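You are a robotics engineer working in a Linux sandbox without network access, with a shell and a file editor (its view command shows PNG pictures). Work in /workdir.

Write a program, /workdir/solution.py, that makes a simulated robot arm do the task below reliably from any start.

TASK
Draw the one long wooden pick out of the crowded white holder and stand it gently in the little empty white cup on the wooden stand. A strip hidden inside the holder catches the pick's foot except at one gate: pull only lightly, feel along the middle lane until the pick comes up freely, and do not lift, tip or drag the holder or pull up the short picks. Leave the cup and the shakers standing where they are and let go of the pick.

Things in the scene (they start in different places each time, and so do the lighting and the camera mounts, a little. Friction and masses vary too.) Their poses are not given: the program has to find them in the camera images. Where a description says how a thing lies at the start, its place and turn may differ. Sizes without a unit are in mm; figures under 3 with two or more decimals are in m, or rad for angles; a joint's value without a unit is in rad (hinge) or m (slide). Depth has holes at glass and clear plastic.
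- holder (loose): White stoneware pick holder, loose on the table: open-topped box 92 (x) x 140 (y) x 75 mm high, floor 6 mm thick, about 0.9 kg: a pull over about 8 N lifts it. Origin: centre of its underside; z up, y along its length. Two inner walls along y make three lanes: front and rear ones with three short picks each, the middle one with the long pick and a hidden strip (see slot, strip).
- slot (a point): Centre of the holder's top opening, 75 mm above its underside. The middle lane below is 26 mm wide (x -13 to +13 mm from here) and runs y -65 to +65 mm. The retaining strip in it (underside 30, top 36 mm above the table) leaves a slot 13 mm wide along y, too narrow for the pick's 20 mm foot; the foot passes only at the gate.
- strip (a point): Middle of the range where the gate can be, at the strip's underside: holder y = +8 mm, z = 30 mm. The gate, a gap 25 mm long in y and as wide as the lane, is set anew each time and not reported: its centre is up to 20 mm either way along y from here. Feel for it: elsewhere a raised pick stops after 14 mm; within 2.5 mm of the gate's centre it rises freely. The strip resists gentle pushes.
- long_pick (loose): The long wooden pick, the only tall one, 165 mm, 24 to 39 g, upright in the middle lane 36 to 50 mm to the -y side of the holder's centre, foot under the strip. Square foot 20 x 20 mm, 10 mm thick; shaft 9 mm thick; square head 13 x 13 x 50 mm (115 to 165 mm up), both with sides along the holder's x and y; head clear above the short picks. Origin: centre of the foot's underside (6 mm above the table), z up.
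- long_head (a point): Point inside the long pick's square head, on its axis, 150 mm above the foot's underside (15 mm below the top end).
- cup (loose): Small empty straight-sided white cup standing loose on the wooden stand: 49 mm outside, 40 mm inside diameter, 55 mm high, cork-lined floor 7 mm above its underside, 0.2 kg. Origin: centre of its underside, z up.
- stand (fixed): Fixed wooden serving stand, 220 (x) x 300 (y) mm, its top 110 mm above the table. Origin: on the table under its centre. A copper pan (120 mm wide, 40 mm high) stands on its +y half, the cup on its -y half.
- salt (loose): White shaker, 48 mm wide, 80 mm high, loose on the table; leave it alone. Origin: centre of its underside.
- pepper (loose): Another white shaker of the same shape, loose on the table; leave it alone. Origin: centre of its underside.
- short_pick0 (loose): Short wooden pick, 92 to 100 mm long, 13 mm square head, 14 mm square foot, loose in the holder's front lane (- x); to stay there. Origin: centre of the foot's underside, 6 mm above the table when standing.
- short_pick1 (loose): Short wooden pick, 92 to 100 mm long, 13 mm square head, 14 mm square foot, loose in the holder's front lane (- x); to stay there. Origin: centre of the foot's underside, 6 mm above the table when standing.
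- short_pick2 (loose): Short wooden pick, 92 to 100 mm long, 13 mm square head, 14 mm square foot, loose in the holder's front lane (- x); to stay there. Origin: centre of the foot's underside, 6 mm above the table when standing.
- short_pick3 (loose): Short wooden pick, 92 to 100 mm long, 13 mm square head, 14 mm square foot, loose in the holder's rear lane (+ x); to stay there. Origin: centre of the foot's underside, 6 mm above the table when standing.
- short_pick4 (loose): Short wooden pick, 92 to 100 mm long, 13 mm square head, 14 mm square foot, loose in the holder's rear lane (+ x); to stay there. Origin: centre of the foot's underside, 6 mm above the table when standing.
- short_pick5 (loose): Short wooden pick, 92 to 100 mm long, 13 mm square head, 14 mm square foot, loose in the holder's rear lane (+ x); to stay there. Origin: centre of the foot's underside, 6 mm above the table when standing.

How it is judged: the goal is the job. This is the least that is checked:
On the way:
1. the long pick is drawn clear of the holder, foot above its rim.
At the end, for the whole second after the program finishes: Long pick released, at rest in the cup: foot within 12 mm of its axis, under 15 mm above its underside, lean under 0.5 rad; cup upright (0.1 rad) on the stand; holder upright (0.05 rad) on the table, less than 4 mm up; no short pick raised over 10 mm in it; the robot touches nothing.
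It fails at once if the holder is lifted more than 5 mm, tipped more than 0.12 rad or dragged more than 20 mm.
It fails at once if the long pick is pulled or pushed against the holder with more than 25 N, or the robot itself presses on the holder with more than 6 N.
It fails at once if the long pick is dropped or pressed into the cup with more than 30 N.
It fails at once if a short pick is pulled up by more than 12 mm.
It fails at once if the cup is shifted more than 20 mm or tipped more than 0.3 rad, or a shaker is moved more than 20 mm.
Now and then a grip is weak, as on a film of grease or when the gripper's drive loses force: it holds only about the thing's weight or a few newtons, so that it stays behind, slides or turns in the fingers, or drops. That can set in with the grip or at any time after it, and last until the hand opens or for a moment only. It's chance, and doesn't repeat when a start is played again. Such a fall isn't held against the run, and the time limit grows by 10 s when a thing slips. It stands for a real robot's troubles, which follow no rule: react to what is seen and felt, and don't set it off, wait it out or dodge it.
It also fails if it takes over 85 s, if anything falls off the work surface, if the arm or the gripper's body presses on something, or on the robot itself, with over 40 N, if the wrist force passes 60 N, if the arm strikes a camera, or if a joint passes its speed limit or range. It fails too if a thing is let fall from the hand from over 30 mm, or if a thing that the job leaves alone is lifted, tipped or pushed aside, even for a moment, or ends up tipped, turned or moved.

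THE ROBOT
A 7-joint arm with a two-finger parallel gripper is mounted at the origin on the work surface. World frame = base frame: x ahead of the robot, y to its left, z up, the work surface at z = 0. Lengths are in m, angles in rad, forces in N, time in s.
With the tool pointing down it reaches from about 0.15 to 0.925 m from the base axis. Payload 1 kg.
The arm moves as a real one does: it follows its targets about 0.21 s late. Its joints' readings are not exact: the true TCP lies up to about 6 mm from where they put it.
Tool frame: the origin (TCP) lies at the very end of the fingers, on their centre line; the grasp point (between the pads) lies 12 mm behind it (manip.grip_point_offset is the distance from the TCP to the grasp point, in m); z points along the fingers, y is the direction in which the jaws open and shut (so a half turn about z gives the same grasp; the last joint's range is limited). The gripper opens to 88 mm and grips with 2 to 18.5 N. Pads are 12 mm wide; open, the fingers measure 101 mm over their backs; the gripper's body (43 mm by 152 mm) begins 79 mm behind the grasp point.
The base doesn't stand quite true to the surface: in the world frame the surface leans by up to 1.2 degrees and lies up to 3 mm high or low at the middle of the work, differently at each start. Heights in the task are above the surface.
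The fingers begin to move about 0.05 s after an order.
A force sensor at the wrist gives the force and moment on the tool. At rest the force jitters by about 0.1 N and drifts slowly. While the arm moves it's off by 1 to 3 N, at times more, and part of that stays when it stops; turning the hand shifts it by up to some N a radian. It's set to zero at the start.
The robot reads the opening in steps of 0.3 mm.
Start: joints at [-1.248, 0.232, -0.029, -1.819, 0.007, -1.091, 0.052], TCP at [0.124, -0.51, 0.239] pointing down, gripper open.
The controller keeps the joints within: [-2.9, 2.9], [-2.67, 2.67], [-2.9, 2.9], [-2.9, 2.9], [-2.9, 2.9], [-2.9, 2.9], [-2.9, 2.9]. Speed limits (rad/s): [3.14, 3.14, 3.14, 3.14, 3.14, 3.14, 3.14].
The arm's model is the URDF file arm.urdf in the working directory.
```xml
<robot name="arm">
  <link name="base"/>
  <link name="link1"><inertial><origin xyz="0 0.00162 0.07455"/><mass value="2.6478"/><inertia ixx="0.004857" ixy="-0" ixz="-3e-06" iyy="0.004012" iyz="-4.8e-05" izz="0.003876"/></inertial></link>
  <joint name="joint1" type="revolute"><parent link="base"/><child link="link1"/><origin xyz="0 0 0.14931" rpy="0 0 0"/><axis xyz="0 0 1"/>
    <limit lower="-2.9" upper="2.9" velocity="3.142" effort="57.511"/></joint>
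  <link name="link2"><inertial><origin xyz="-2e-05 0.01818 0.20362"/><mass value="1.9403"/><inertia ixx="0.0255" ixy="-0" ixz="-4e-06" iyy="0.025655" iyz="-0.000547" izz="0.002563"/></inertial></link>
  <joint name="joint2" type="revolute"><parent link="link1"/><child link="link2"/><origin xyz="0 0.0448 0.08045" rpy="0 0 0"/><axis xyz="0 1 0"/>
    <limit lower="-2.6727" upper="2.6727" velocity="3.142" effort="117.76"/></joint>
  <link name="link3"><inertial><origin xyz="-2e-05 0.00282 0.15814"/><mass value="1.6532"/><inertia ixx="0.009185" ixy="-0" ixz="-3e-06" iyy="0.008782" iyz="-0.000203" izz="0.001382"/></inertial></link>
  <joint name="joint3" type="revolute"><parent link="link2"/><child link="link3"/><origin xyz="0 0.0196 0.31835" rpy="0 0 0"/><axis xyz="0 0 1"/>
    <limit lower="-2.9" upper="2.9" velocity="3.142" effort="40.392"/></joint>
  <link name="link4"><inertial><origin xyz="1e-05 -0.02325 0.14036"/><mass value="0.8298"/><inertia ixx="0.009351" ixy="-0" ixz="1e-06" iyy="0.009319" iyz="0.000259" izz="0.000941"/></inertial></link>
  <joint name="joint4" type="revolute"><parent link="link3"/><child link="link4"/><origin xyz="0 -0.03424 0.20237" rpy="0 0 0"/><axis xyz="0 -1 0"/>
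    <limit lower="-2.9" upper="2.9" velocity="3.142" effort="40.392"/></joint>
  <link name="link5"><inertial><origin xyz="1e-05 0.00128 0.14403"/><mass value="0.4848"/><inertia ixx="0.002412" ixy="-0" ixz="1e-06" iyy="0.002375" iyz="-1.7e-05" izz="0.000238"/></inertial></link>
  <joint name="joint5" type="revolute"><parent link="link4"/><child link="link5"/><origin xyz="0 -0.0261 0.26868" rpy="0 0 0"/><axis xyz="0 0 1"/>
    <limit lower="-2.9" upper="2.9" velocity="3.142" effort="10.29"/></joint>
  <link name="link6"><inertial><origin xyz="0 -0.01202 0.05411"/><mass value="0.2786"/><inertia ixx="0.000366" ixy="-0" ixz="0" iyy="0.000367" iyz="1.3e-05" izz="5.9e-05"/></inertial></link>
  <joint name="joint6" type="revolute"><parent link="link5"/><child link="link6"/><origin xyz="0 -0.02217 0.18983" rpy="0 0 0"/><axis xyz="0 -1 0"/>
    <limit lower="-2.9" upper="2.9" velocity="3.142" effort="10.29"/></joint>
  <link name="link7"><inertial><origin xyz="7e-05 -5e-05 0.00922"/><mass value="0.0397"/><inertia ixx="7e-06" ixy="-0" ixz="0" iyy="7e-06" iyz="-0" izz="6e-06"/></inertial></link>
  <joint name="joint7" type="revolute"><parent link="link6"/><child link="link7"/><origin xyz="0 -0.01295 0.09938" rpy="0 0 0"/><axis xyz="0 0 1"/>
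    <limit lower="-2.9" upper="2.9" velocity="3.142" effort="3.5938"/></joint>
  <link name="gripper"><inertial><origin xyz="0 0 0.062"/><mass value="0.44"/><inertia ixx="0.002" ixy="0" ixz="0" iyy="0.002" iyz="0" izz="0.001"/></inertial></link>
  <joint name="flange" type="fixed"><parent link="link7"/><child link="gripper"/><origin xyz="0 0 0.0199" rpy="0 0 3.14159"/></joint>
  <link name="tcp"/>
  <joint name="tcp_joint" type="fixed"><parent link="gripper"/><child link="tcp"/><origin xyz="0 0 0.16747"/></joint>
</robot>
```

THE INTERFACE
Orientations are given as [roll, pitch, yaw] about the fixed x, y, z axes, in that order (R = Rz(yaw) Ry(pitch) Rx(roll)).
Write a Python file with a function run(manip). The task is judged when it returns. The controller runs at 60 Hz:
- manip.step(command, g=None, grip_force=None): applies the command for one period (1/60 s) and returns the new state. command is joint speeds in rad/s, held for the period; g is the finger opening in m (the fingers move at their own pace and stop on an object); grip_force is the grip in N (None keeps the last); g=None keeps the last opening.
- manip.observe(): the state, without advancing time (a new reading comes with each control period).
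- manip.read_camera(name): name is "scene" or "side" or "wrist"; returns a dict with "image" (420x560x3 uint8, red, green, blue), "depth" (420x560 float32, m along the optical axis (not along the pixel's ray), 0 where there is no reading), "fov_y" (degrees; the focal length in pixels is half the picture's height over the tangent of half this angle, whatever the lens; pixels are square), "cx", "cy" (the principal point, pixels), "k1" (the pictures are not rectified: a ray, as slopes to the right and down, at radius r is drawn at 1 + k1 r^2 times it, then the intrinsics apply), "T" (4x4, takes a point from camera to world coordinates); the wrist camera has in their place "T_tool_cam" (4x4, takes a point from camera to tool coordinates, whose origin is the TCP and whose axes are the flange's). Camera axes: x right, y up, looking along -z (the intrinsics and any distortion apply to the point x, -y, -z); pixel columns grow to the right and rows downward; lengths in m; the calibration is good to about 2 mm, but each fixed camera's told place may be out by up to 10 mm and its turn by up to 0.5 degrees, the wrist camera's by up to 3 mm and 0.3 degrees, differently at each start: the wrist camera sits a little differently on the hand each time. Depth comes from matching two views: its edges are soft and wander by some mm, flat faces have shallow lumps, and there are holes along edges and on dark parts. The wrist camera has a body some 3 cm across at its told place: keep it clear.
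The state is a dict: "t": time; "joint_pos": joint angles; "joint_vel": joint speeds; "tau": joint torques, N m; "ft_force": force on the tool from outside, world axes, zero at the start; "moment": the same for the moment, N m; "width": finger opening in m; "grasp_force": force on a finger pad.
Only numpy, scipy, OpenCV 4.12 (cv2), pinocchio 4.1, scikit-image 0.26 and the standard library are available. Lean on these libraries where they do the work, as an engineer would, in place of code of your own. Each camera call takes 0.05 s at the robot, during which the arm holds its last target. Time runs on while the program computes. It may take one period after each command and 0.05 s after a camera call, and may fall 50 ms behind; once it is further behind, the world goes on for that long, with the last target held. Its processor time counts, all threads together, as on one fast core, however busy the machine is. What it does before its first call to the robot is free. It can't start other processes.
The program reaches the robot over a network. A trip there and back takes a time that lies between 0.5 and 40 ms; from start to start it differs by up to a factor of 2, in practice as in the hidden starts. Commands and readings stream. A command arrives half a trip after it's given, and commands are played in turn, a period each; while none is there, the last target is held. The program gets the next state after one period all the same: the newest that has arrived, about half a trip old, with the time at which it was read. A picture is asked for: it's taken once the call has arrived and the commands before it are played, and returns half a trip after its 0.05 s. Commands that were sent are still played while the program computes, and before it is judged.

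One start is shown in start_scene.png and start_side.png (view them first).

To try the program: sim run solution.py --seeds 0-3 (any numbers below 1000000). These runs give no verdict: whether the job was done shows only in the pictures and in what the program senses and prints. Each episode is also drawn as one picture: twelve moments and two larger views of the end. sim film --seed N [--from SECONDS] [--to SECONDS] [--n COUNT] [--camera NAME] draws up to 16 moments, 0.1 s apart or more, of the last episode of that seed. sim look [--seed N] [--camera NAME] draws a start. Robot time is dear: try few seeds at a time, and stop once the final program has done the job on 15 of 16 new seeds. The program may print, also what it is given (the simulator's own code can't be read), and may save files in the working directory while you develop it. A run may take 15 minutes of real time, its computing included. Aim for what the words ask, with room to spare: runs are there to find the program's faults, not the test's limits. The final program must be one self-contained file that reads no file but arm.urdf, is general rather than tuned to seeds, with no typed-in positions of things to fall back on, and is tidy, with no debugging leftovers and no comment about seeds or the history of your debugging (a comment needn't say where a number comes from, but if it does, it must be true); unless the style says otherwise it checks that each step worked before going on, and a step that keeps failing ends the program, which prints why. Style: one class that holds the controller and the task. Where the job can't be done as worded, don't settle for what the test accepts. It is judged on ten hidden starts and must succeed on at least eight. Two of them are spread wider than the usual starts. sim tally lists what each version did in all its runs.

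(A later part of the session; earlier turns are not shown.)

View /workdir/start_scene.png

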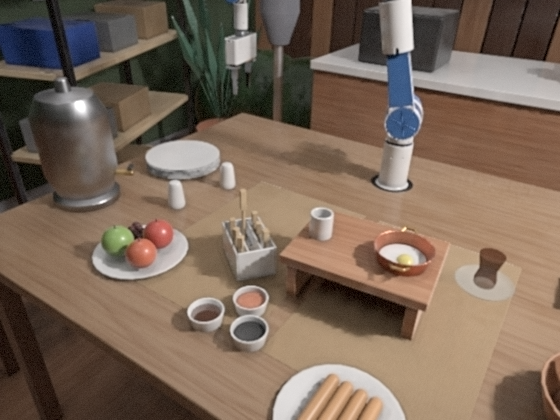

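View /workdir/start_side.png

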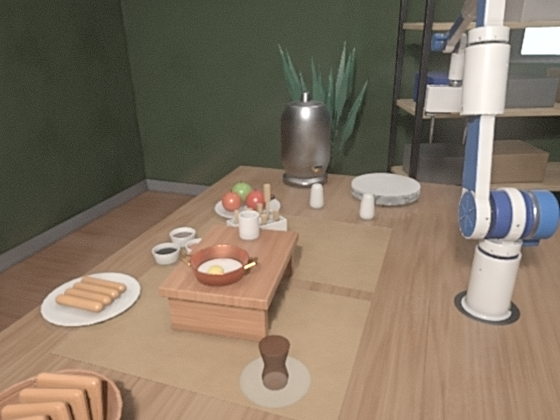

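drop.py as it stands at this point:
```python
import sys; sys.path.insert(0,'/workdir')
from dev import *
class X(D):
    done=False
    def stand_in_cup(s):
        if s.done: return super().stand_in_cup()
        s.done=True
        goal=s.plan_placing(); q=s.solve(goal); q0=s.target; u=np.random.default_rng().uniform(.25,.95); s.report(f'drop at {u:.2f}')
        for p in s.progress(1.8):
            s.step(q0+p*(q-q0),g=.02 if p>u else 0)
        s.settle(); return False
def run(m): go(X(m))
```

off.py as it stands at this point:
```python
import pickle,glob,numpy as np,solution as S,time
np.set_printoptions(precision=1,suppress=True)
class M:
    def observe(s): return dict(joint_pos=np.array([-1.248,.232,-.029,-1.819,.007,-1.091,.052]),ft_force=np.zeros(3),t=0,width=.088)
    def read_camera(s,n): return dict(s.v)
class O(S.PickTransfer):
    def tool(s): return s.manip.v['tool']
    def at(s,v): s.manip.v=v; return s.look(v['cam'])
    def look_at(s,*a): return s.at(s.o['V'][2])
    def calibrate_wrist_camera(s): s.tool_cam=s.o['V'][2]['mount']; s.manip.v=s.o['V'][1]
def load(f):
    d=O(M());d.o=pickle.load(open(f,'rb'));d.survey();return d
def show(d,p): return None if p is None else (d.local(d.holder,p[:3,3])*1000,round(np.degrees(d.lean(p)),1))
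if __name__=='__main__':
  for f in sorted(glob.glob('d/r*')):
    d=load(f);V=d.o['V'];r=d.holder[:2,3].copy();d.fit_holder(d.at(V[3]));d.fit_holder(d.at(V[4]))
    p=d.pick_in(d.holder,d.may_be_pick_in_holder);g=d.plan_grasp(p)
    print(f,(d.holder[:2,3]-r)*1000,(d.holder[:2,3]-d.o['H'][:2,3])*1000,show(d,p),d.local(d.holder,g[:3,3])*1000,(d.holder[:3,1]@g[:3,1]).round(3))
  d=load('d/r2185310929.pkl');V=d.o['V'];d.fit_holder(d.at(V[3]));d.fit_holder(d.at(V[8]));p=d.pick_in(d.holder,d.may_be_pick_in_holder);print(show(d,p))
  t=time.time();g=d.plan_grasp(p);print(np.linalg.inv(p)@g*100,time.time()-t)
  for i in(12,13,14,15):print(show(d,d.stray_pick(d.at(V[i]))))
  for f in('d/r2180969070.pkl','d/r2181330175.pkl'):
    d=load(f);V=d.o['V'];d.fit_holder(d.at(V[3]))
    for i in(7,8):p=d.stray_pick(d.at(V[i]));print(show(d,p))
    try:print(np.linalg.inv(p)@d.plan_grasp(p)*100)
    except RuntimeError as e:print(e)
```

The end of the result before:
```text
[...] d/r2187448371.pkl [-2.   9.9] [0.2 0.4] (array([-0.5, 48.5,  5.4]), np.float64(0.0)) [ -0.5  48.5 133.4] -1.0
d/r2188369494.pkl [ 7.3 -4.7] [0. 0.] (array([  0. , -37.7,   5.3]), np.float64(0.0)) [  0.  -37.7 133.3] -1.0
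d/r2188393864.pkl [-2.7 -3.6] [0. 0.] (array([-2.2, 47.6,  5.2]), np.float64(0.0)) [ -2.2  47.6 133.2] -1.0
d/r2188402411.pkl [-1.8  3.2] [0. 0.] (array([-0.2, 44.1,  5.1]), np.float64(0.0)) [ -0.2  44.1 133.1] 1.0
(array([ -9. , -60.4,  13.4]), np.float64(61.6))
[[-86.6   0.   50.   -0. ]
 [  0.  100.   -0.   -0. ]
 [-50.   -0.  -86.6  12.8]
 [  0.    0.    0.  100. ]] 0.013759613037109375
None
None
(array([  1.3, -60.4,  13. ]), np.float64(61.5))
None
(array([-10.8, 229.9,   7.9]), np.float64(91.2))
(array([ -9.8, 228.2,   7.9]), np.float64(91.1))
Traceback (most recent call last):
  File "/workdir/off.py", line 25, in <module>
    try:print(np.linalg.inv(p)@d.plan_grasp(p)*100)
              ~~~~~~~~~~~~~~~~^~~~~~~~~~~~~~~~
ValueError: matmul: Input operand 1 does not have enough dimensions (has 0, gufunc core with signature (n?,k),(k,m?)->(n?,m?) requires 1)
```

```bash
cd /workdir; sed -i 's/uniform(.25,.95)/uniform(.3,.7)/' drop.py; sim run drop.py --seeds 21-23
python - <<'E'
from off import *
r=[]
for f in sorted(glob.glob('d/r*')):
    d=load(f);V=d.o['V'];d.fit_holder(d.at(V[3]));d.fit_holder(d.at(V[4]))
    p=d.pick_in(d.holder,d.may_be_pick_in_holder);g=d.plan_grasp(p);P=d.local(g,d.obstacles(p))[:,None]
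    r.append(int(np.all((P>S.HAND_BOXES[:,0])&(P<S.HAND_BOXES[:,1]),2).sum()))
print(r)
E
```

```text
seed 21: ran (79.7 s, 1.82 s of it while the program computed)
  peaks (forces smoothed over 0.04 s; joint_speed as a share of its limit): {'wrist_N': 2.88, 'joint_speed': 0.58}
  printed:
      7.1 s: pick foot [ 0.3 43.9  5.1] lean 0.0
      9.7 s: seat True top [ -0.4   0.  -36.2] foot [ -0.6   0.  128.8] w 0.0129 gf 18.0
     26.1 s: seat True top [ -0.5   0.  -36.1] foot [ -0.6   0.  128.9] w 0.0129 gf 18.0
     26.1 s: gate felt at y = 14.1 mm
     29.6 s: drop at 0.47
     32.0 s: pick none
     33.9 s: stray foot [594.6   6.9   8.5] axis [ 0.49  0.87 -0.04]
     35.6 s: stray foot [593.1   7.8   9. ] axis [ 0.49  0.87 -0.04]
     35.6 s: moving the fallen pick to where there is room to grip it
     51.6 s: touch (0.003, 0.8)
     56.3 s: stray foot [555.8 109.2   8.1] axis [ 0.51 -0.86 -0.02]
     58.0 s: stray foot [554.6 109.5   9. ] axis [ 0.51 -0.86 -0.02]
     64.8 s: seat True top [-24.9   0.  -25.7] foot [92.8  0.  89.9] w 0.0125 gf 18.0
     68.7 s: seat True top [-22.4   0.  -23.5] foot [95.4  0.  92. ] w 0.0125 gf 18.0
     68.8 s: cup [0.5755 0.2733 0.1102] moved [ 1.5 10.3 -7.3] tilt 0.50
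     70.6 s: seat True top [-22.6   0.  -23.6] foot [95.3  0.  91.9] w 0.0125 gf 18.0
     73.5 s: seat True top [-22.2   0.  -23.5] foot [95.4  0.  92.2] w 0.0125 gf 18.0
     76.6 s: touch (0.003, 0.8)
     78.3 s: pick foot [-0.1  1.  -1. ] lean 0.5
     78.3 s: the pick stands in the cup
    d/r2190365924.pkl
    weak at []
seed 22: ran (76.69 s, 1.61 s of it while the program computed)
  peaks (forces smoothed over 0.04 s; joint_speed as a share of its limit): {'wrist_N': 2.77, 'joint_speed': 0.58}
  printed:
      6.5 s: pick foot [ -0.1 -37.8   5.2] lean 0.0
      9.2 s: seat True top [ -1.7   0.  -36.4] foot [ -2.2   0.  128.6] w 0.0129 gf 18.0
     23.4 s: seat True top [ -1.6   0.  -36.3] foot [ -2.4   0.  128.7] w 0.0129 gf 18.0
     23.4 s: gate felt at y = 6.2 mm
     26.9 s: drop at 0.46
     29.5 s: pick none
     31.2 s: stray foot [600.5  -9.7   8.3] axis [ 0.46  0.89 -0.03]
     32.8 s: stray foot [599.2  -9.3   9. ] axis [ 0.45  0.89 -0.03]
     32.8 s: moving the fallen pick to where there is room to grip it
     48.6 s: touch (0.003, 0.8)
     53.0 s: stray foot [594.6  11.2   8.8] axis [ 0.55 -0.83 -0.02]
     54.8 s: stray foot [592.4  11.7   9.1] axis [ 0.55 -0.84 -0.02]
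     61.7 s: seat True top [-25.1   0.  -25.5] foot [92.4  0.  90.4] w 0.0129 gf 18.0
     65.8 s: seat True top [-24.1   0.  -24.7] foot [93.3  0.  91.3] w 0.0129 gf 18.0
     65.9 s: cup [0.6106 0.2639 0.1081] moved [ 6.7  1.  -4.4] tilt 0.91
     67.8 s: seat True top [-24.2   0.  -24.9] foot [93.1  0.  91.1] w 0.0129 gf 18.0
     70.7 s: seat True top [-24.    0.  -24.6] foot [93.4  0.  91.4] w 0.0129 gf 18.0
     73.5 s: touch (0.003, 0.8)
     75.2 s: pick foot [ 2.2  1.7 -0.4] lean 0.9
     75.2 s: the pick stands in the cup
    d/r2190323083.pkl
    weak at []
seed 23: ran (75.52 s, 1.75 s of it while the program computed)
  peaks (forces smoothed over 0.04 s; joint_speed as a share of its limit): {'wrist_N': 3.21, 'joint_speed': 0.58}
  printed:
      6.5 s: pick foot [-2.1 47.3  5.2] lean 0.0
      9.2 s: seat True top [ -0.2   0.  -36.8] foot [ -0.7   0.  128.2] w 0.0129 gf 18.0
     25.5 s: seat True top [ -0.1   0.  -36.8] foot [ -0.5   0.  128.2] w 0.0129 gf 18.0
     25.5 s: gate felt at y = 13.8 mm
     29.0 s: drop at 0.45
     31.5 s: pick none
     33.1 s: stray foot [585.6 -42.6   8.6] axis [ 0.79  0.61 -0.02]
     34.7 s: stray foot [586.  -41.4   8.9] axis [ 0.79  0.61 -0.03]
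     34.7 s: moving the fallen pick to where there is room to grip it
     47.9 s: touch (0.003, 0.8)
     52.4 s: stray foot [561.5  32.9   8.2] axis [ 0.61 -0.79 -0.01]
     54.1 s: stray foot [560.6  34.3   9.3] axis [ 0.61 -0.79 -0.01]
     61.1 s: seat True top [-27.5   0.  -27.7] foot [88.9  0.  89.2] w 0.0125 gf 18.0
     65.1 s: seat True top [-27.    0.  -27.4] foot [89.5  0.  89.4] w 0.0125 gf 18.0
     65.2 s: cup [0.667  0.1819 0.116 ] moved [ 5.5  3.4 -0.9] tilt 0.30
     67.0 s: seat True top [-27.2   0.  -27.4] foot [89.5  0.  89.3] w 0.0125 gf 18.0
     69.7 s: seat True top [-26.9   0.  -27.2] foot [89.7  0.  89.6] w 0.0125 gf 18.0
     72.4 s: touch (0.003, 0.8)
     74.1 s: pick foot [ 2.4  0.7 -0.6] lean 0.3
     74.1 s: the pick stands in the cup
    d/r2190348334.pkl
    weak at []
seed 21 drawn, picture: /workdir/pics/film_38_21.png
seed 22 drawn, picture: /workdir/pics/film_38_22.png
seed 23 drawn, picture: /workdir/pics/film_38_23.png
3 run
[0, 0, 0, 0, 0, 0, 0, 0, 0, 0, 0, 0, 0, 0, 0, 0, 0, 0, 0, 0, 0, 0, 0, 0, 0, 0, 0, 0, 0]
```

View /workdir/pics/film_38_22.png

```bash
cd /workdir; sed -n '/def look_into_holder/,/def fit_holder/p' solution.py; awk 'length>120{print FILENAME": "FNR}' solution.py; python -m pyflakes solution.py 2>&1 | head
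```

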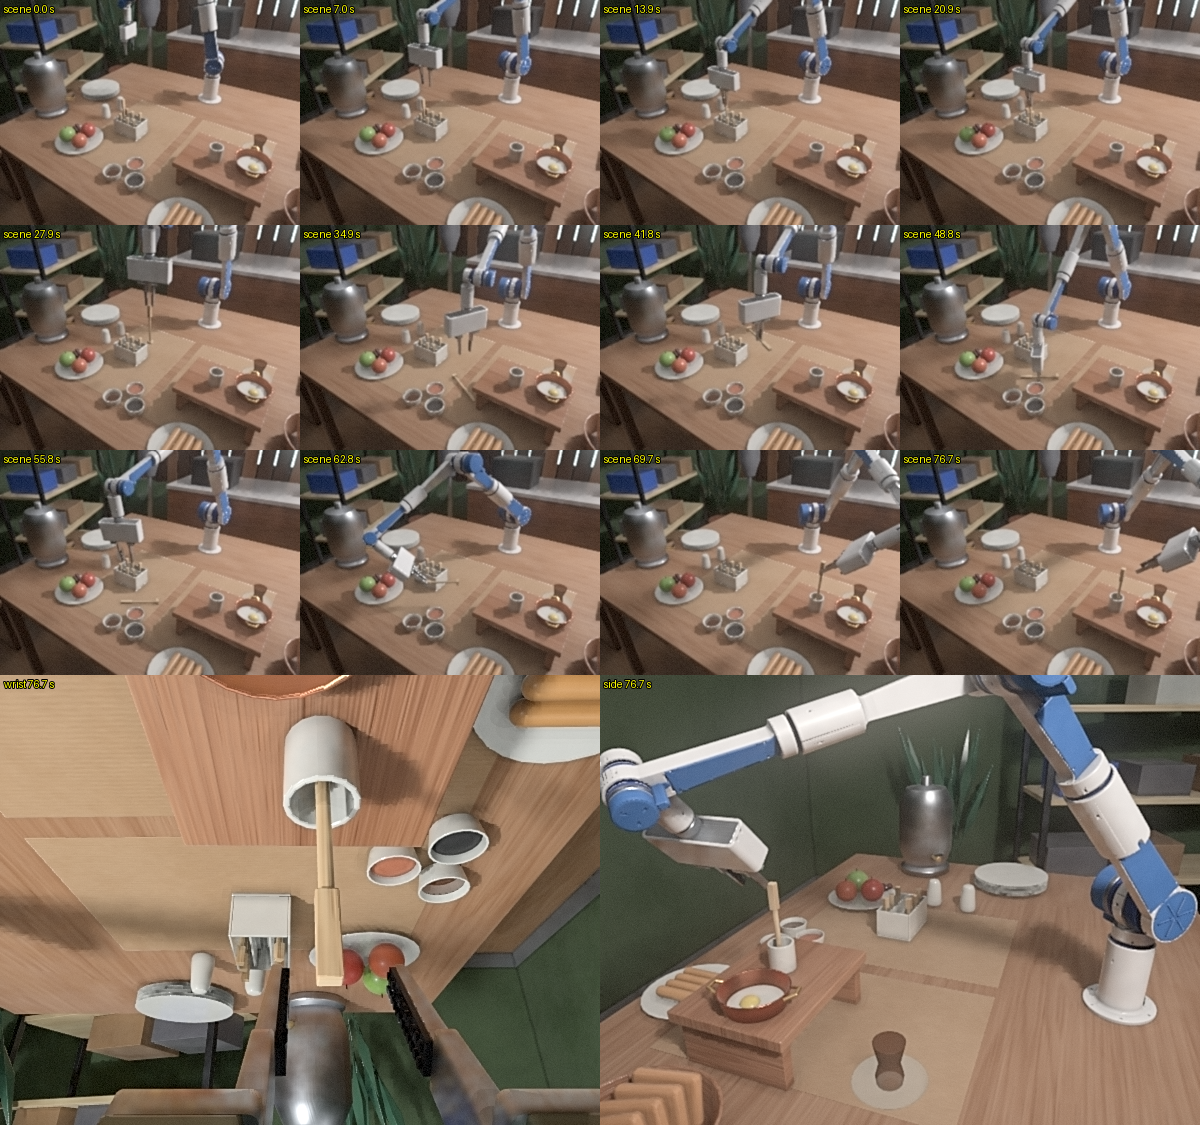

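```text
    def look_into_holder(self):
        """From straight above, refresh the holder's pose and find the long pick in it."""
        faces_outward = self.holder[:2, 0] @ self.holder[:2, 3] > 0
        height = max(0.22, min(0.26, self.local(self.holder, self.tool()[:3, 3])[2]))
        self.travel(self.holder @ self.pose([0, 0, height], [0, 0, 0 if faces_outward else np.pi]) @ TOOL_DOWN)
        self.settle()
        self.retry(self.fit_holder, self.look())
        pick = self.pick_in(self.holder, self.may_be_pick_in_holder)
        if pick is not None and self.is_in_holder(pick) and self.lean(pick) > np.radians(3):
            # Only the head is seen well; the foot can be nowhere but between the lane's walls.
            head = self.world(pick, [0, 0, PICK_BOXES[2, 0]])
            foot = self.world(self.holder, self.local(self.holder, pick[:3, 3]) * [0, 1, 1])
            pick = self.aligned(pick, head - foot)
            pick[:3, 3] = head - PICK_BOXES[2, 0] * pick[:3, 2]
        return pick

    def look_into_cup(self):
        return self.pick_in(self.cup, lambda points, _: points[:, 2] > CUP_HEIGHT + 0.015)

    def is_in_holder(self, pick):
        return np.all(np.abs(self.local(self.holder, pick[:3, 3])) < [0.018, 0.068, RIM_HEIGHT - 0.01])

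    def is_in_cup(self, pick):
        foot = self.local(self.cup, pick[:3, 3])
        return np.hypot(*foot[:2]) < 0.018 and abs(foot[2]) < 0.008 and self.lean(pick) < 0.5

    def report(self, message):
        print(f"{self.state['t']:5.1f} s: {message}")

    # ------------------------------------------------------------ planning

    def plan_grasp(self, pick):
        """The least slanted grip on the head that is in reach and clear of other things, or None.

        A pick that leans or lies is gripped at an angle, so that the hand shares the slant
        between picking it up and standing it upright.
        """
        options = []
        for height, face, angle in product(GRIP_HEIGHTS, np.arange(4) * np.pi / 2, np.radians([0, 15, 30, 45, 60])):
            grasp = self.grasp_pose(pick, height, face, angle)
            if self.slant(grasp) < np.radians(62):
                options.append((max(self.slant(grasp), angle) + 0.05 * self.turn_to(grasp) + 30 * height, grasp))
        options.sort(key=lambda option: option[0])
        obstacles = self.obstacles(pick)
        return next((grasp for _, grasp in options if self.has_room(grasp, obstacles)), None)

    def plan_relaying(self, pick):
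        """A grip square to a fallen pick, and the nearest pose on the table with room all around."""
        obstacles = self.obstacles(pick)
        grasps = [self.grasp_pose(pick, height, face, np.pi / 2) @ self.pose([0, 0, 0.004])
                  for height, face in product((0.085, 0.06, 0.035), np.arange(4) * np.pi / 2)]
        grasps += [grasp @ self.pose(turn=[0, 0, np.pi]) for grasp in grasps]
        grasps = [grasp for grasp in grasps if self.slant(grasp) < np.radians(45)]
        middle = self.world(pick, [0, 0, PICK_LENGTH / 2])
        grasps.sort(key=lambda grasp: np.linalg.norm(grasp[:3, 3] - middle) + 0.005 * self.turn_to(grasp))
        grasp = next((grasp for grasp in grasps if self.has_room(grasp, obstacles)), None)
        if grasp is None or self.is_in_holder(pick):
            raise RuntimeError("there is no room to grip the pick where it lies")

        x, y, _ = self.local(self.table, middle)
        heading = np.arctan2(*(pick[:3, 2] @ self.table[:3, :2])[::-1])
        shifts = np.linspace(-0.12, 0.12, 7)
        moves = sorted(product(shifts, shifts, np.radians(np.arange(-180, 180, 30))),
                       key=lambda move: np.hypot(*move[:2]) + 0.04 * abs(move[2]))
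        blocked = ndimage.maximum_filter(self.relief.reshape(MAP_SIZE, MAP_SIZE), 13).ravel() > 0.008
        axis = np.linspace([0, 0, 0], [0, 0, PICK_LENGTH], 8)
        for dx, dy, turn in moves:
            place = (self.pose([x + dx, y + dy, LYING_HEIGHT], [0, 0, heading + turn])
                     @ self.pose([-PICK_LENGTH / 2, 0, 0], [0, np.pi / 2, 0]))
            if blocked[self.map_cells(self.world(place, axis))].any():
                continue
            place = self.table @ place
            regrips = [self.grasp_pose(place, GRIP_HEIGHTS[0], face, np.pi / 4) for face in (0, np.pi)]
            if (self.has_room(min(regrips, key=self.slant), obstacles, 0.008)
                    and self.has_room(place @ np.linalg.inv(pick) @ grasp, obstacles)):
                return grasp, place
        raise RuntimeError("there is no free place to lay the pick")

    def grasp_pose(self, pick, height, face, angle):
        """Fingertips on the pick's axis, the hand tipped by an angle away from the head's end."""
        return pick @ self.pose([0, 0, height], [0, 0, face]) @ TOOL_DOWN @ self.pose(turn=[0, -angle, 0])

    def obstacles(self, pick):
        """Points on things other than the pick and the table."""
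        points = np.vstack([self.nearby, self.tall_things])
        points = points[self.local(self.table, points)[:, 2] > 0.005]
        return points[self.pick_distance(self.local(pick, points)) > 0.008]

    def has_room(self, tool, obstacles, margin=0.0):
        """Whether the hand is clear of the obstacles in a pose, and the arm can get there from above."""
        points = self.local(tool, obstacles)
        points = points[np.abs(points[:, :2]).max(axis=1) < 0.11, None]
        inside = np.all((points > HAND_BOXES[:, 0] - margin) & (points < HAND_BOXES[:, 1] + margin), axis=2)
        above = self.raised(tool @ self.pose([0, 0, -0.055]), CLEAR_HEIGHT)
        return inside.sum() < 15 and self.solve(tool) is not None and self.solve(above) is not None

    def plan_placing(self):
        """The nearest tool pose that holds the pick upright over the cup, with the cup in view."""
        options, up = [], self.cup[:3, 2]
        for yaw in np.radians(np.arange(0, 360, 30)):
            placed = self.cup @ self.pose(turn=[0, 0, yaw]) @ np.linalg.inv(self.seat)
            slant = placed[:3, 2] - (placed[:3, 2] @ up) * up
            stand_off = -0.11 * np.linalg.norm(slant) * slant
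            tool = self.pose(CUP_APPROACH * up + stand_off) @ placed
            joints = self.solve(tool)
            if joints is not None and self.solve(placed) is not None:
                options.append((np.linalg.norm(joints - self.target), tool))
        if not options:
            raise RuntimeError("the cup is out of reach")
        return min(options, key=lambda option: option[0])[1]

    def over_cup(self, height):
        """Tool pose that holds the pick upright on the cup's axis, the foot at a height."""
        pick = self.aligned(self.fk(self.target) @ self.seat, self.cup[:3, 2])
        pick[:3, 3] = self.world(self.cup, [0, 0, height])
        return pick @ np.linalg.inv(self.seat)

    # ---------------------------------------------------------- perception

    def look(self, camera="wrist"):
        """A picture with its points in the world and, for the wrist, in the tool frame."""
        view = self.manip.read_camera(camera)
        self.state = self.manip.observe()
        if camera not in self.rays:
            self.rays[camera] = self.pixel_rays(view)
        points = self.rays[camera] * view["depth"][..., None]
        view["camera"] = camera
        view["valid"] = view["depth"] > 0
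        view["white"] = cv2.cvtColor(view["image"], cv2.COLOR_RGB2HSV)[..., 1] < 60
        if camera == "wrist":
            mount = view["T_tool_cam"] if self.tool_cam is None else self.tool_cam
            view["in_tool"] = self.world(mount, points)
            view["points"] = self.world(self.tool(), view["in_tool"])
            hand = view["valid"] & (view["in_tool"][..., 2] < 0.004)
            view["scene"] = view["valid"] & ~ndimage.maximum_filter(hand, 7)
        else:
            view["points"] = self.world(view["T"], points)
            view["scene"] = view["valid"]
        return view

    def retry(self, interpret, view):
        """Interpret a picture, taking new ones if that fails."""
        for _ in range(MAX_LOOKS - 1):
            try:
                return interpret(view)
            except RuntimeError as reason:
                self.report(f"{reason}, looking again")
                view = self.look(view["camera"])
        return interpret(view)

    def look_at(self, point, height):
        """A wrist picture of a point, with the tool pointing down from a height above the table."""
        point = self.local(self.table, point)
        tool = self.pose([0, 0, height], [0, 0, np.arctan2(point[1], point[0])]) @ TOOL_DOWN
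        eye, axis = (tool @ self.tool_cam)[:3, 3], (tool @ self.tool_cam)[:3, 2]
        tool[:2, 3] = point[:2] - (eye + axis * (point[2] - eye[2]) / axis[2])[:2]
        self.travel(self.table @ tool)
        self.settle()
        return self.look()

    @staticmethod
    def pixel_rays(view):
        rows, cols = view["depth"].shape
        focal = rows / 2 / np.tan(np.radians(view["fov_y"]) / 2)
        v, u = np.mgrid[:rows, :cols]
        drawn = np.dstack([u - view["cx"], view["cy"] - v]) / focal
        slopes = drawn
        for _ in range(3):
            slopes = drawn / (1 + view["k1"] * (slopes ** 2).sum(axis=2, keepdims=True))
        return np.dstack([slopes, -np.ones((rows, cols))])

    def calibrate_wrist_camera(self):
        """Centre the wrist camera's told place between the open fingers' pads."""
        view = self.look()
        points = view["in_tool"][view["valid"]]
        pads = points[(np.abs(points[:, 0]) < 0.004) & (np.abs(points[:, 2] + 0.02) < 0.012)]
        sides = [pads[np.abs(pads[:, 1] - side * self.state["width"] / 2) < 0.006, 1] for side in (-1, 1)]
        self.tool_cam = np.array(view["T_tool_cam"])
        if min(map(len, sides)) > 20:
            self.tool_cam[1, 3] -= np.mean([np.median(side) for side in sides])

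    def fit_surface(self, points, height=0.0):
        """Frame on the table, fitted to a level face at about the given height above it."""
        points = points[np.abs(points[:, 2] - height) < 0.04][::7]
        if len(points) < 100:
            raise RuntimeError("the surface is not seen")
        design = np.c_[points[:, :2], np.ones(len(points))]
        plane = np.array([0, 0, np.median(points[:, 2])])
        for tolerance in (0.02, 0.01, 0.005, 0.003, 0.002):
            near = np.abs(points[:, 2] - design @ plane) < tolerance
            plane = np.linalg.lstsq(design[near], points[near, 2], rcond=None)[0]
        return self.pose([0, 0, plane[2]], [plane[1], -plane[0], 0]) @ self.pose([0, 0, -height])

    @staticmethod
    def map_cells(points, cell=MAP_CELL, size=MAP_SIZE):
        return np.ravel_multi_index((points[:, :2] / cell + size / 2).astype(int).T, (size, size), mode="clip")

    def map_points(self, view):
        """A wrist picture's points in the frame of the table as it shows there, and their map cells."""
        points = view["points"][view["scene"]]
        if np.mean(np.abs(self.local(self.table, points)[:, 2]) < 0.015) > 0.15:
            self.table = self.fit_surface(points[np.abs(self.local(self.table, points)[:, 2]) < 0.025])
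        points = self.local(self.table, points)
        return points, self.map_cells(points)

    def rough_layout(self, view):
        """Table frame and the places of holder and cup, from a fixed camera's picture."""
        seen = view["valid"] & (np.linalg.norm(view["points"][..., :2], axis=2) < 0.93)
        table = self.fit_surface(view["points"][seen])
        points, white = self.local(table, view["points"][seen]), view["white"][seen]
        cell, size, height = 0.005, 400, points[:, 2]
        index = self.map_cells(points, cell, size)

        def count(chosen):
            return np.bincount(index[chosen], minlength=size * size).reshape(size, size)

        def densest(cells, diameter, name):
            disc = cv2.getStructuringElement(cv2.MORPH_ELLIPSE, (diameter, diameter))
            score = cv2.filter2D(cells.astype(np.float32), -1, disc.astype(np.float32))
            if score.max() < diameter:
                raise RuntimeError(f"the {name} is not seen")
            return (np.array(np.unravel_index(score.argmax(), score.shape)) + 0.5 - size / 2) * cell

        level = ndimage.binary_closing(count(np.abs(height - STAND_HEIGHT) < 0.006))
        labels, found = ndimage.label(ndimage.binary_opening(level, np.ones((7, 7))))
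        if not found:
            raise RuntimeError("the stand is not seen")
        top = np.argwhere(labels == 1 + np.bincount(labels.ravel())[1:].argmax())
        outline = cv2.convexHull(top[:, ::-1].astype(np.int32))
        stand = ndimage.maximum_filter(cv2.fillConvexPoly(np.zeros((size, size), np.uint8), outline, 1), 7) > 0
        tall = ndimage.maximum_filter(ndimage.uniform_filter(count(height > 0.2) * 1.0, 3) > 1, 17)
        walls = count(white & (height > 0.045) & (height < RIM_HEIGHT + 0.01)) > 0
        rim = count(white & (np.abs(height - STAND_HEIGHT - CUP_HEIGHT) < 0.012)) > 0
        holder = self.pose([*densest(walls & ~tall & ~stand, 31, "holder"), 0])
        cup = self.pose([*densest(rim & stand, 11, "cup"), STAND_HEIGHT + CUP_FLOOR])
        return table, table @ holder, table @ cup

    def fit_holder(self, view):
```

```bash
cd /workdir; python - <<'E'
from off import *
import cv2
f0=cv2.filter2D;sc=[]
def f(*a):
    r=f0(*a);i=np.unravel_index(r.argmax(),r.shape);q=r.copy();k=len(a[2]);q[max(0,i[0]-k):i[0]+k,max(0,i[1]-k):i[1]+k]=0;sc.append((int(r.max()),int(q.max())));return r
cv2.filter2D=f;seen=set()
for fn in sorted(glob.glob('d/r*')):
    sc.clear();d=load(fn);key=tuple(d.holder[:2,3].round(2))
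    if key in seen:continue
    seen.add(key);v=d.at(d.o['V'][1]);P=d.local(d.cup,v['points'][v['valid']]);k=(np.hypot(*P.T[:2])<.08)&(np.abs(P[:,2]+.007)<.015)
    s=sc[:2];sc.clear()
    try:
        _,h,c=d.rough_layout(d.at(d.o['V'][2]));alt=((h-d.holder)[:2,3]*1000,(c-d.cup)[:2,3]*1000)
    except Exception as e: alt=e
    print(s,(d.cup-d.o['cup'])[:3,3]*1000,'stand dz %.1f'%(1000*np.median(P[k,2])+7))
E
```

```text
[(393, 81), (63, 1)] [0. 0. 0.] stand dz 0.9
[(355, 79), (56, 0)] [ 0.5 -1.7 -0.1] stand dz 0.0
[(400, 88), (59, 0)] [ 0.5 -9.5  8.5] stand dz 0.2
[(385, 77), (59, 0)] [-3.8 -7.8 13.2] stand dz 0.7
[(263, 145), (55, 1)] [0. 0. 0.] stand dz 0.3
[(401, 81), (56, 0)] [-5.8 -4.5  2. ] stand dz 0.0
[(389, 116), (57, 1)] [ 2.4 -0.9  3.6] stand dz -0.1
[(405, 119), (58, 1)] [-4.2 -3.4  2.1] stand dz -0.1
[(368, 93), (52, 0)] [ 8.4 -7.9  1.4] stand dz 0.3
[(359, 68), (58, 1)] [ 3.2 -9.   5.1] stand dz -0.4
[(423, 161), (51, 1)] [-0.7 -5.  -9.1] stand dz 0.4
[(299, 73), (50, 0)] [-8.  -5.3  0.5] stand dz -0.3
[(380, 101), (66, 0)] [-0.9 -2.2  1.3] stand dz -0.2
[(312, 76), (51, 1)] [-4.8 -0.5 -7.2] stand dz -0.8
[(407, 44), (57, 1)] [0. 0. 0.] stand dz 0.3
[(370, 66), (63, 1)] [ 2.9  2.3 -8.6] stand dz 0.1
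[(400, 59), (52, 1)] [-8.7 -5.   4.4] stand dz 0.2
[(437, 98), (57, 1)] [ 2.6  0.9 -5.4] stand dz 0.4
[(337, 100), (55, 1)] [-2.8 -6.   1.7] stand dz 0.0
[(377, 80), (61, 1)] [0. 0. 0.] stand dz -0.1
[(231, 104), (54, 0)] [0. 0. 0.] stand dz -0.6
[(376, 123), (58, 1)] [0. 0. 0.] stand dz 0.5
```

```bash
cd /workdir; python - <<'E'
from off import *
import cv2
f0=cv2.filter2D;sc=[]
def f(*a):
    r=f0(*a);i=np.unravel_index(r.argmax(),r.shape);q=r.copy();k=len(a[2]);q[max(0,i[0]-k):i[0]+k,max(0,i[1]-k):i[1]+k]=0;j=np.unravel_index(q.argmax(),r.shape);sc.append((int(r.max()),int(q.max()),(np.array(j)*5-1000).tolist()));return r
cv2.filter2D=f;seen=set()
for fn in sorted(glob.glob('d/r*')):
    d=load(fn);key=tuple(d.holder[:2,3].round(2))
    if key in seen:continue
    seen.add(key);v=d.at(d.o['V'][1]);out=[]
    for th in(60,80):
        sc.clear();v['white']=cv2.cvtColor(v['image'],cv2.COLOR_RGB2HSV)[...,1]<th;_,h,c=d.rough_layout(v);out.append((sc[0],sc[1][:2],int(np.linalg.norm((h-d.o['H'])[:2,3])*1000)))
    print(out)
E
```

```text
[((393, 81, [385, -410]), (63, 1), 12), ((446, 81, [385, -410]), (64, 1), 12)]
[((355, 79, [340, -625]), (56, 0), 8), ((413, 79, [340, -625]), (56, 1), 8)]
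[((400, 88, [465, -430]), (59, 0), 2), ((427, 88, [465, -430]), (59, 0), 6)]
[((385, 77, [395, -410]), (59, 0), 8), ((440, 77, [395, -410]), (59, 1), 15)]
[((263, 145, [305, -585]), (55, 1), 7), ((338, 145, [305, -585]), (56, 1), 7)]
[((401, 81, [315, -600]), (56, 0), 7), ((455, 81, [315, -600]), (57, 0), 7)]
[((389, 116, [390, -425]), (57, 1), 8), ((436, 116, [390, -425]), (57, 1), 8)]
[((405, 119, [340, -645]), (58, 1), 9), ((431, 119, [340, -645]), (58, 1), 9)]
[((368, 93, [280, -590]), (52, 0), 16), ((392, 93, [280, -590]), (52, 0), 12)]
[((359, 68, [260, -590]), (58, 1), 13), ((395, 68, [260, -590]), (58, 1), 17)]
[((423, 161, [265, -610]), (51, 1), 7), ((437, 161, [265, -610]), (51, 1), 7)]
[((299, 73, [430, -385]), (50, 0), 5), ((319, 73, [430, -385]), (50, 0), 5)]
[((380, 101, [340, -600]), (66, 0), 2), ((412, 103, [415, -390]), (66, 0), 11)]
[((312, 76, [415, -405]), (51, 1), 3), ((336, 76, [415, -405]), (51, 1), 3)]
[((407, 44, [335, -380]), (57, 1), 0), ((424, 75, [625, 520]), (57, 1), 4)]
[((370, 66, [335, -630]), (63, 1), 3), ((406, 66, [335, -630]), (64, 1), 3)]
[((400, 59, [330, -615]), (52, 1), 8), ((436, 59, [330, -615]), (52, 1), 8)]
[((437, 98, [405, -415]), (57, 1), 1), ((456, 98, [405, -415]), (57, 1), 1)]
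[((337, 100, [400, -435]), (55, 1), 9), ((372, 100, [400, -435]), (57, 0), 9)]
[((377, 80, [435, -390]), (61, 1), 8), ((431, 87, [440, -360]), (61, 1), 8)]
[((231, 104, [325, -580]), (54, 0), 4), ((253, 104, [325, -580]), (54, 0), 8)]
[((376, 123, [330, -625]), (58, 1), 3), ((410, 123, [330, -625]), (60, 0), 8)]
```

```bash
cd /workdir; sed -i 's/(height > 0.045) & (height < RIM_HEIGHT + 0.01)/(height > 0.055) \& (height < RIM_HEIGHT + 0.01)/; s/\[\.\.\., 1\] < 60/[..., 1] < 70/' solution.py; python - <<'E'
from off import *
import cv2
f0=cv2.filter2D;sc=[]
def f(*a):
    r=f0(*a);i=np.unravel_index(r.argmax(),r.shape);q=r.copy();k=len(a[2]);q[max(0,i[0]-k):i[0]+k,max(0,i[1]-k):i[1]+k]=0;sc.append((int(r.max()),int(q.max())));return r
cv2.filter2D=f;seen=set()
for fn in sorted(glob.glob('d/r*')):
    sc.clear();d=load(fn);key=tuple(d.holder[:2,3].round(2))
    if key in seen:continue
    seen.add(key);V=d.o['V'];e=int(np.linalg.norm((d.holder-d.o['H'])[:2,3])*1000);d.fit_holder(d.at(V[3]));d.fit_holder(d.at(V[4]))
    print(sc[:2],e,(d.holder-d.o['H'])[:2,3]*1000,show(d,d.pick_in(d.holder,d.may_be_pick_in_holder)))
d=load('d/r2185310929.pkl');V=d.o['V'];d.fit_holder(d.at(V[3]));d.fit_holder(d.at(V[8]));print(show(d,d.pick_in(d.holder,d.may_be_pick_in_holder)))
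E
```

```text
[(414, 71), (64, 1)] 12 [-0. -0.] (array([-0.9, 39. ,  5.3]), np.float64(0.0))
[(382, 44), (56, 0)] 8 [ 0. -0.] (array([ 1.9, 42.8,  4.8]), np.float64(0.0))
[(382, 77), (59, 0)] 6 [0.  0.1] (array([ -1.3, -44.1,   5.6]), np.float64(0.0))
[(411, 66), (59, 1)] 8 [-0.  0.] (array([-1. , 38.9,  5.4]), np.float64(0.0))
[(288, 68), (56, 1)] 7 [0.1 0. ] (array([ -0.6, -40.3,   5.3]), np.float64(0.0))
[(432, 66), (56, 0)] 7 [ 0.1 -0.1] (array([-1.9, 49.5,  4.5]), np.float64(0.0))
[(422, 98), (57, 1)] 8 [0.1 0. ] (array([ -1.8, -39.7,   4.9]), np.float64(0.0))
[(408, 87), (58, 1)] 9 [-0. -0.] (array([ -0.2, -38.1,   5.3]), np.float64(0.0))
[(367, 78), (52, 0)] 11 [-0. -0.] (array([ -1.6, -43.8,   5.2]), np.float64(0.0))
[(379, 45), (58, 1)] 12 [-0.  0.] (array([  2.2, -49.6,   5.3]), np.float64(0.0))
[(422, 91), (51, 1)] 7 [0. 0.] (array([ -1.6, -40.1,   4.6]), np.float64(0.0))
[(266, 55), (50, 0)] 5 [ 0. -0.] (array([ -0.1, -41.6,   5.1]), np.float64(0.0))
[(392, 83), (66, 0)] 3 [0. 0.] (array([ -0.8, -39.1,   5.5]), np.float64(0.0))
[(313, 67), (51, 1)] 3 [-0.  -0.1] (array([-0.6, 40.8,  4.8]), np.float64(0.0))
[(406, 44), (57, 1)] 0 [-5.1 13.5] (array([ 1.9, 44.1,  4.6]), np.float64(0.0))
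[(392, 40), (64, 1)] 3 [0.1 0. ] (array([-0.5, 38.1,  5.6]), np.float64(0.0))
[(419, 46), (52, 1)] 8 [0.2 0.4] (array([ -0.8, -39.4,   5. ]), np.float64(0.0))
[(448, 84), (57, 1)] 1 [-0.   0.2] (array([ -1.4, -41.4,   5.5]), np.float64(0.0))
[(344, 83), (57, 0)] 9 [0.2 0.3] (array([-0.5, 48.5,  5.4]), np.float64(0.0))
[(415, 68), (61, 1)] 8 [0. 0.] (array([  0.1, -38.1,   5.3]), np.float64(0.0))
[(213, 78), (54, 0)] 4 [-0. -0.] (array([-2.2, 47.8,  5.2]), np.float64(0.0))
[(398, 71), (60, 0)] 3 [ 0. -0.] (array([-0.2, 44.1,  5. ]), np.float64(0.0))
[(223, 68), (63, 0)] 4 [ 0. -0.] (array([-2. , 47.6,  5.1]), np.float64(0.0))
(array([ -9.6, -60.5,  13.5]), np.float64(61.6))
```

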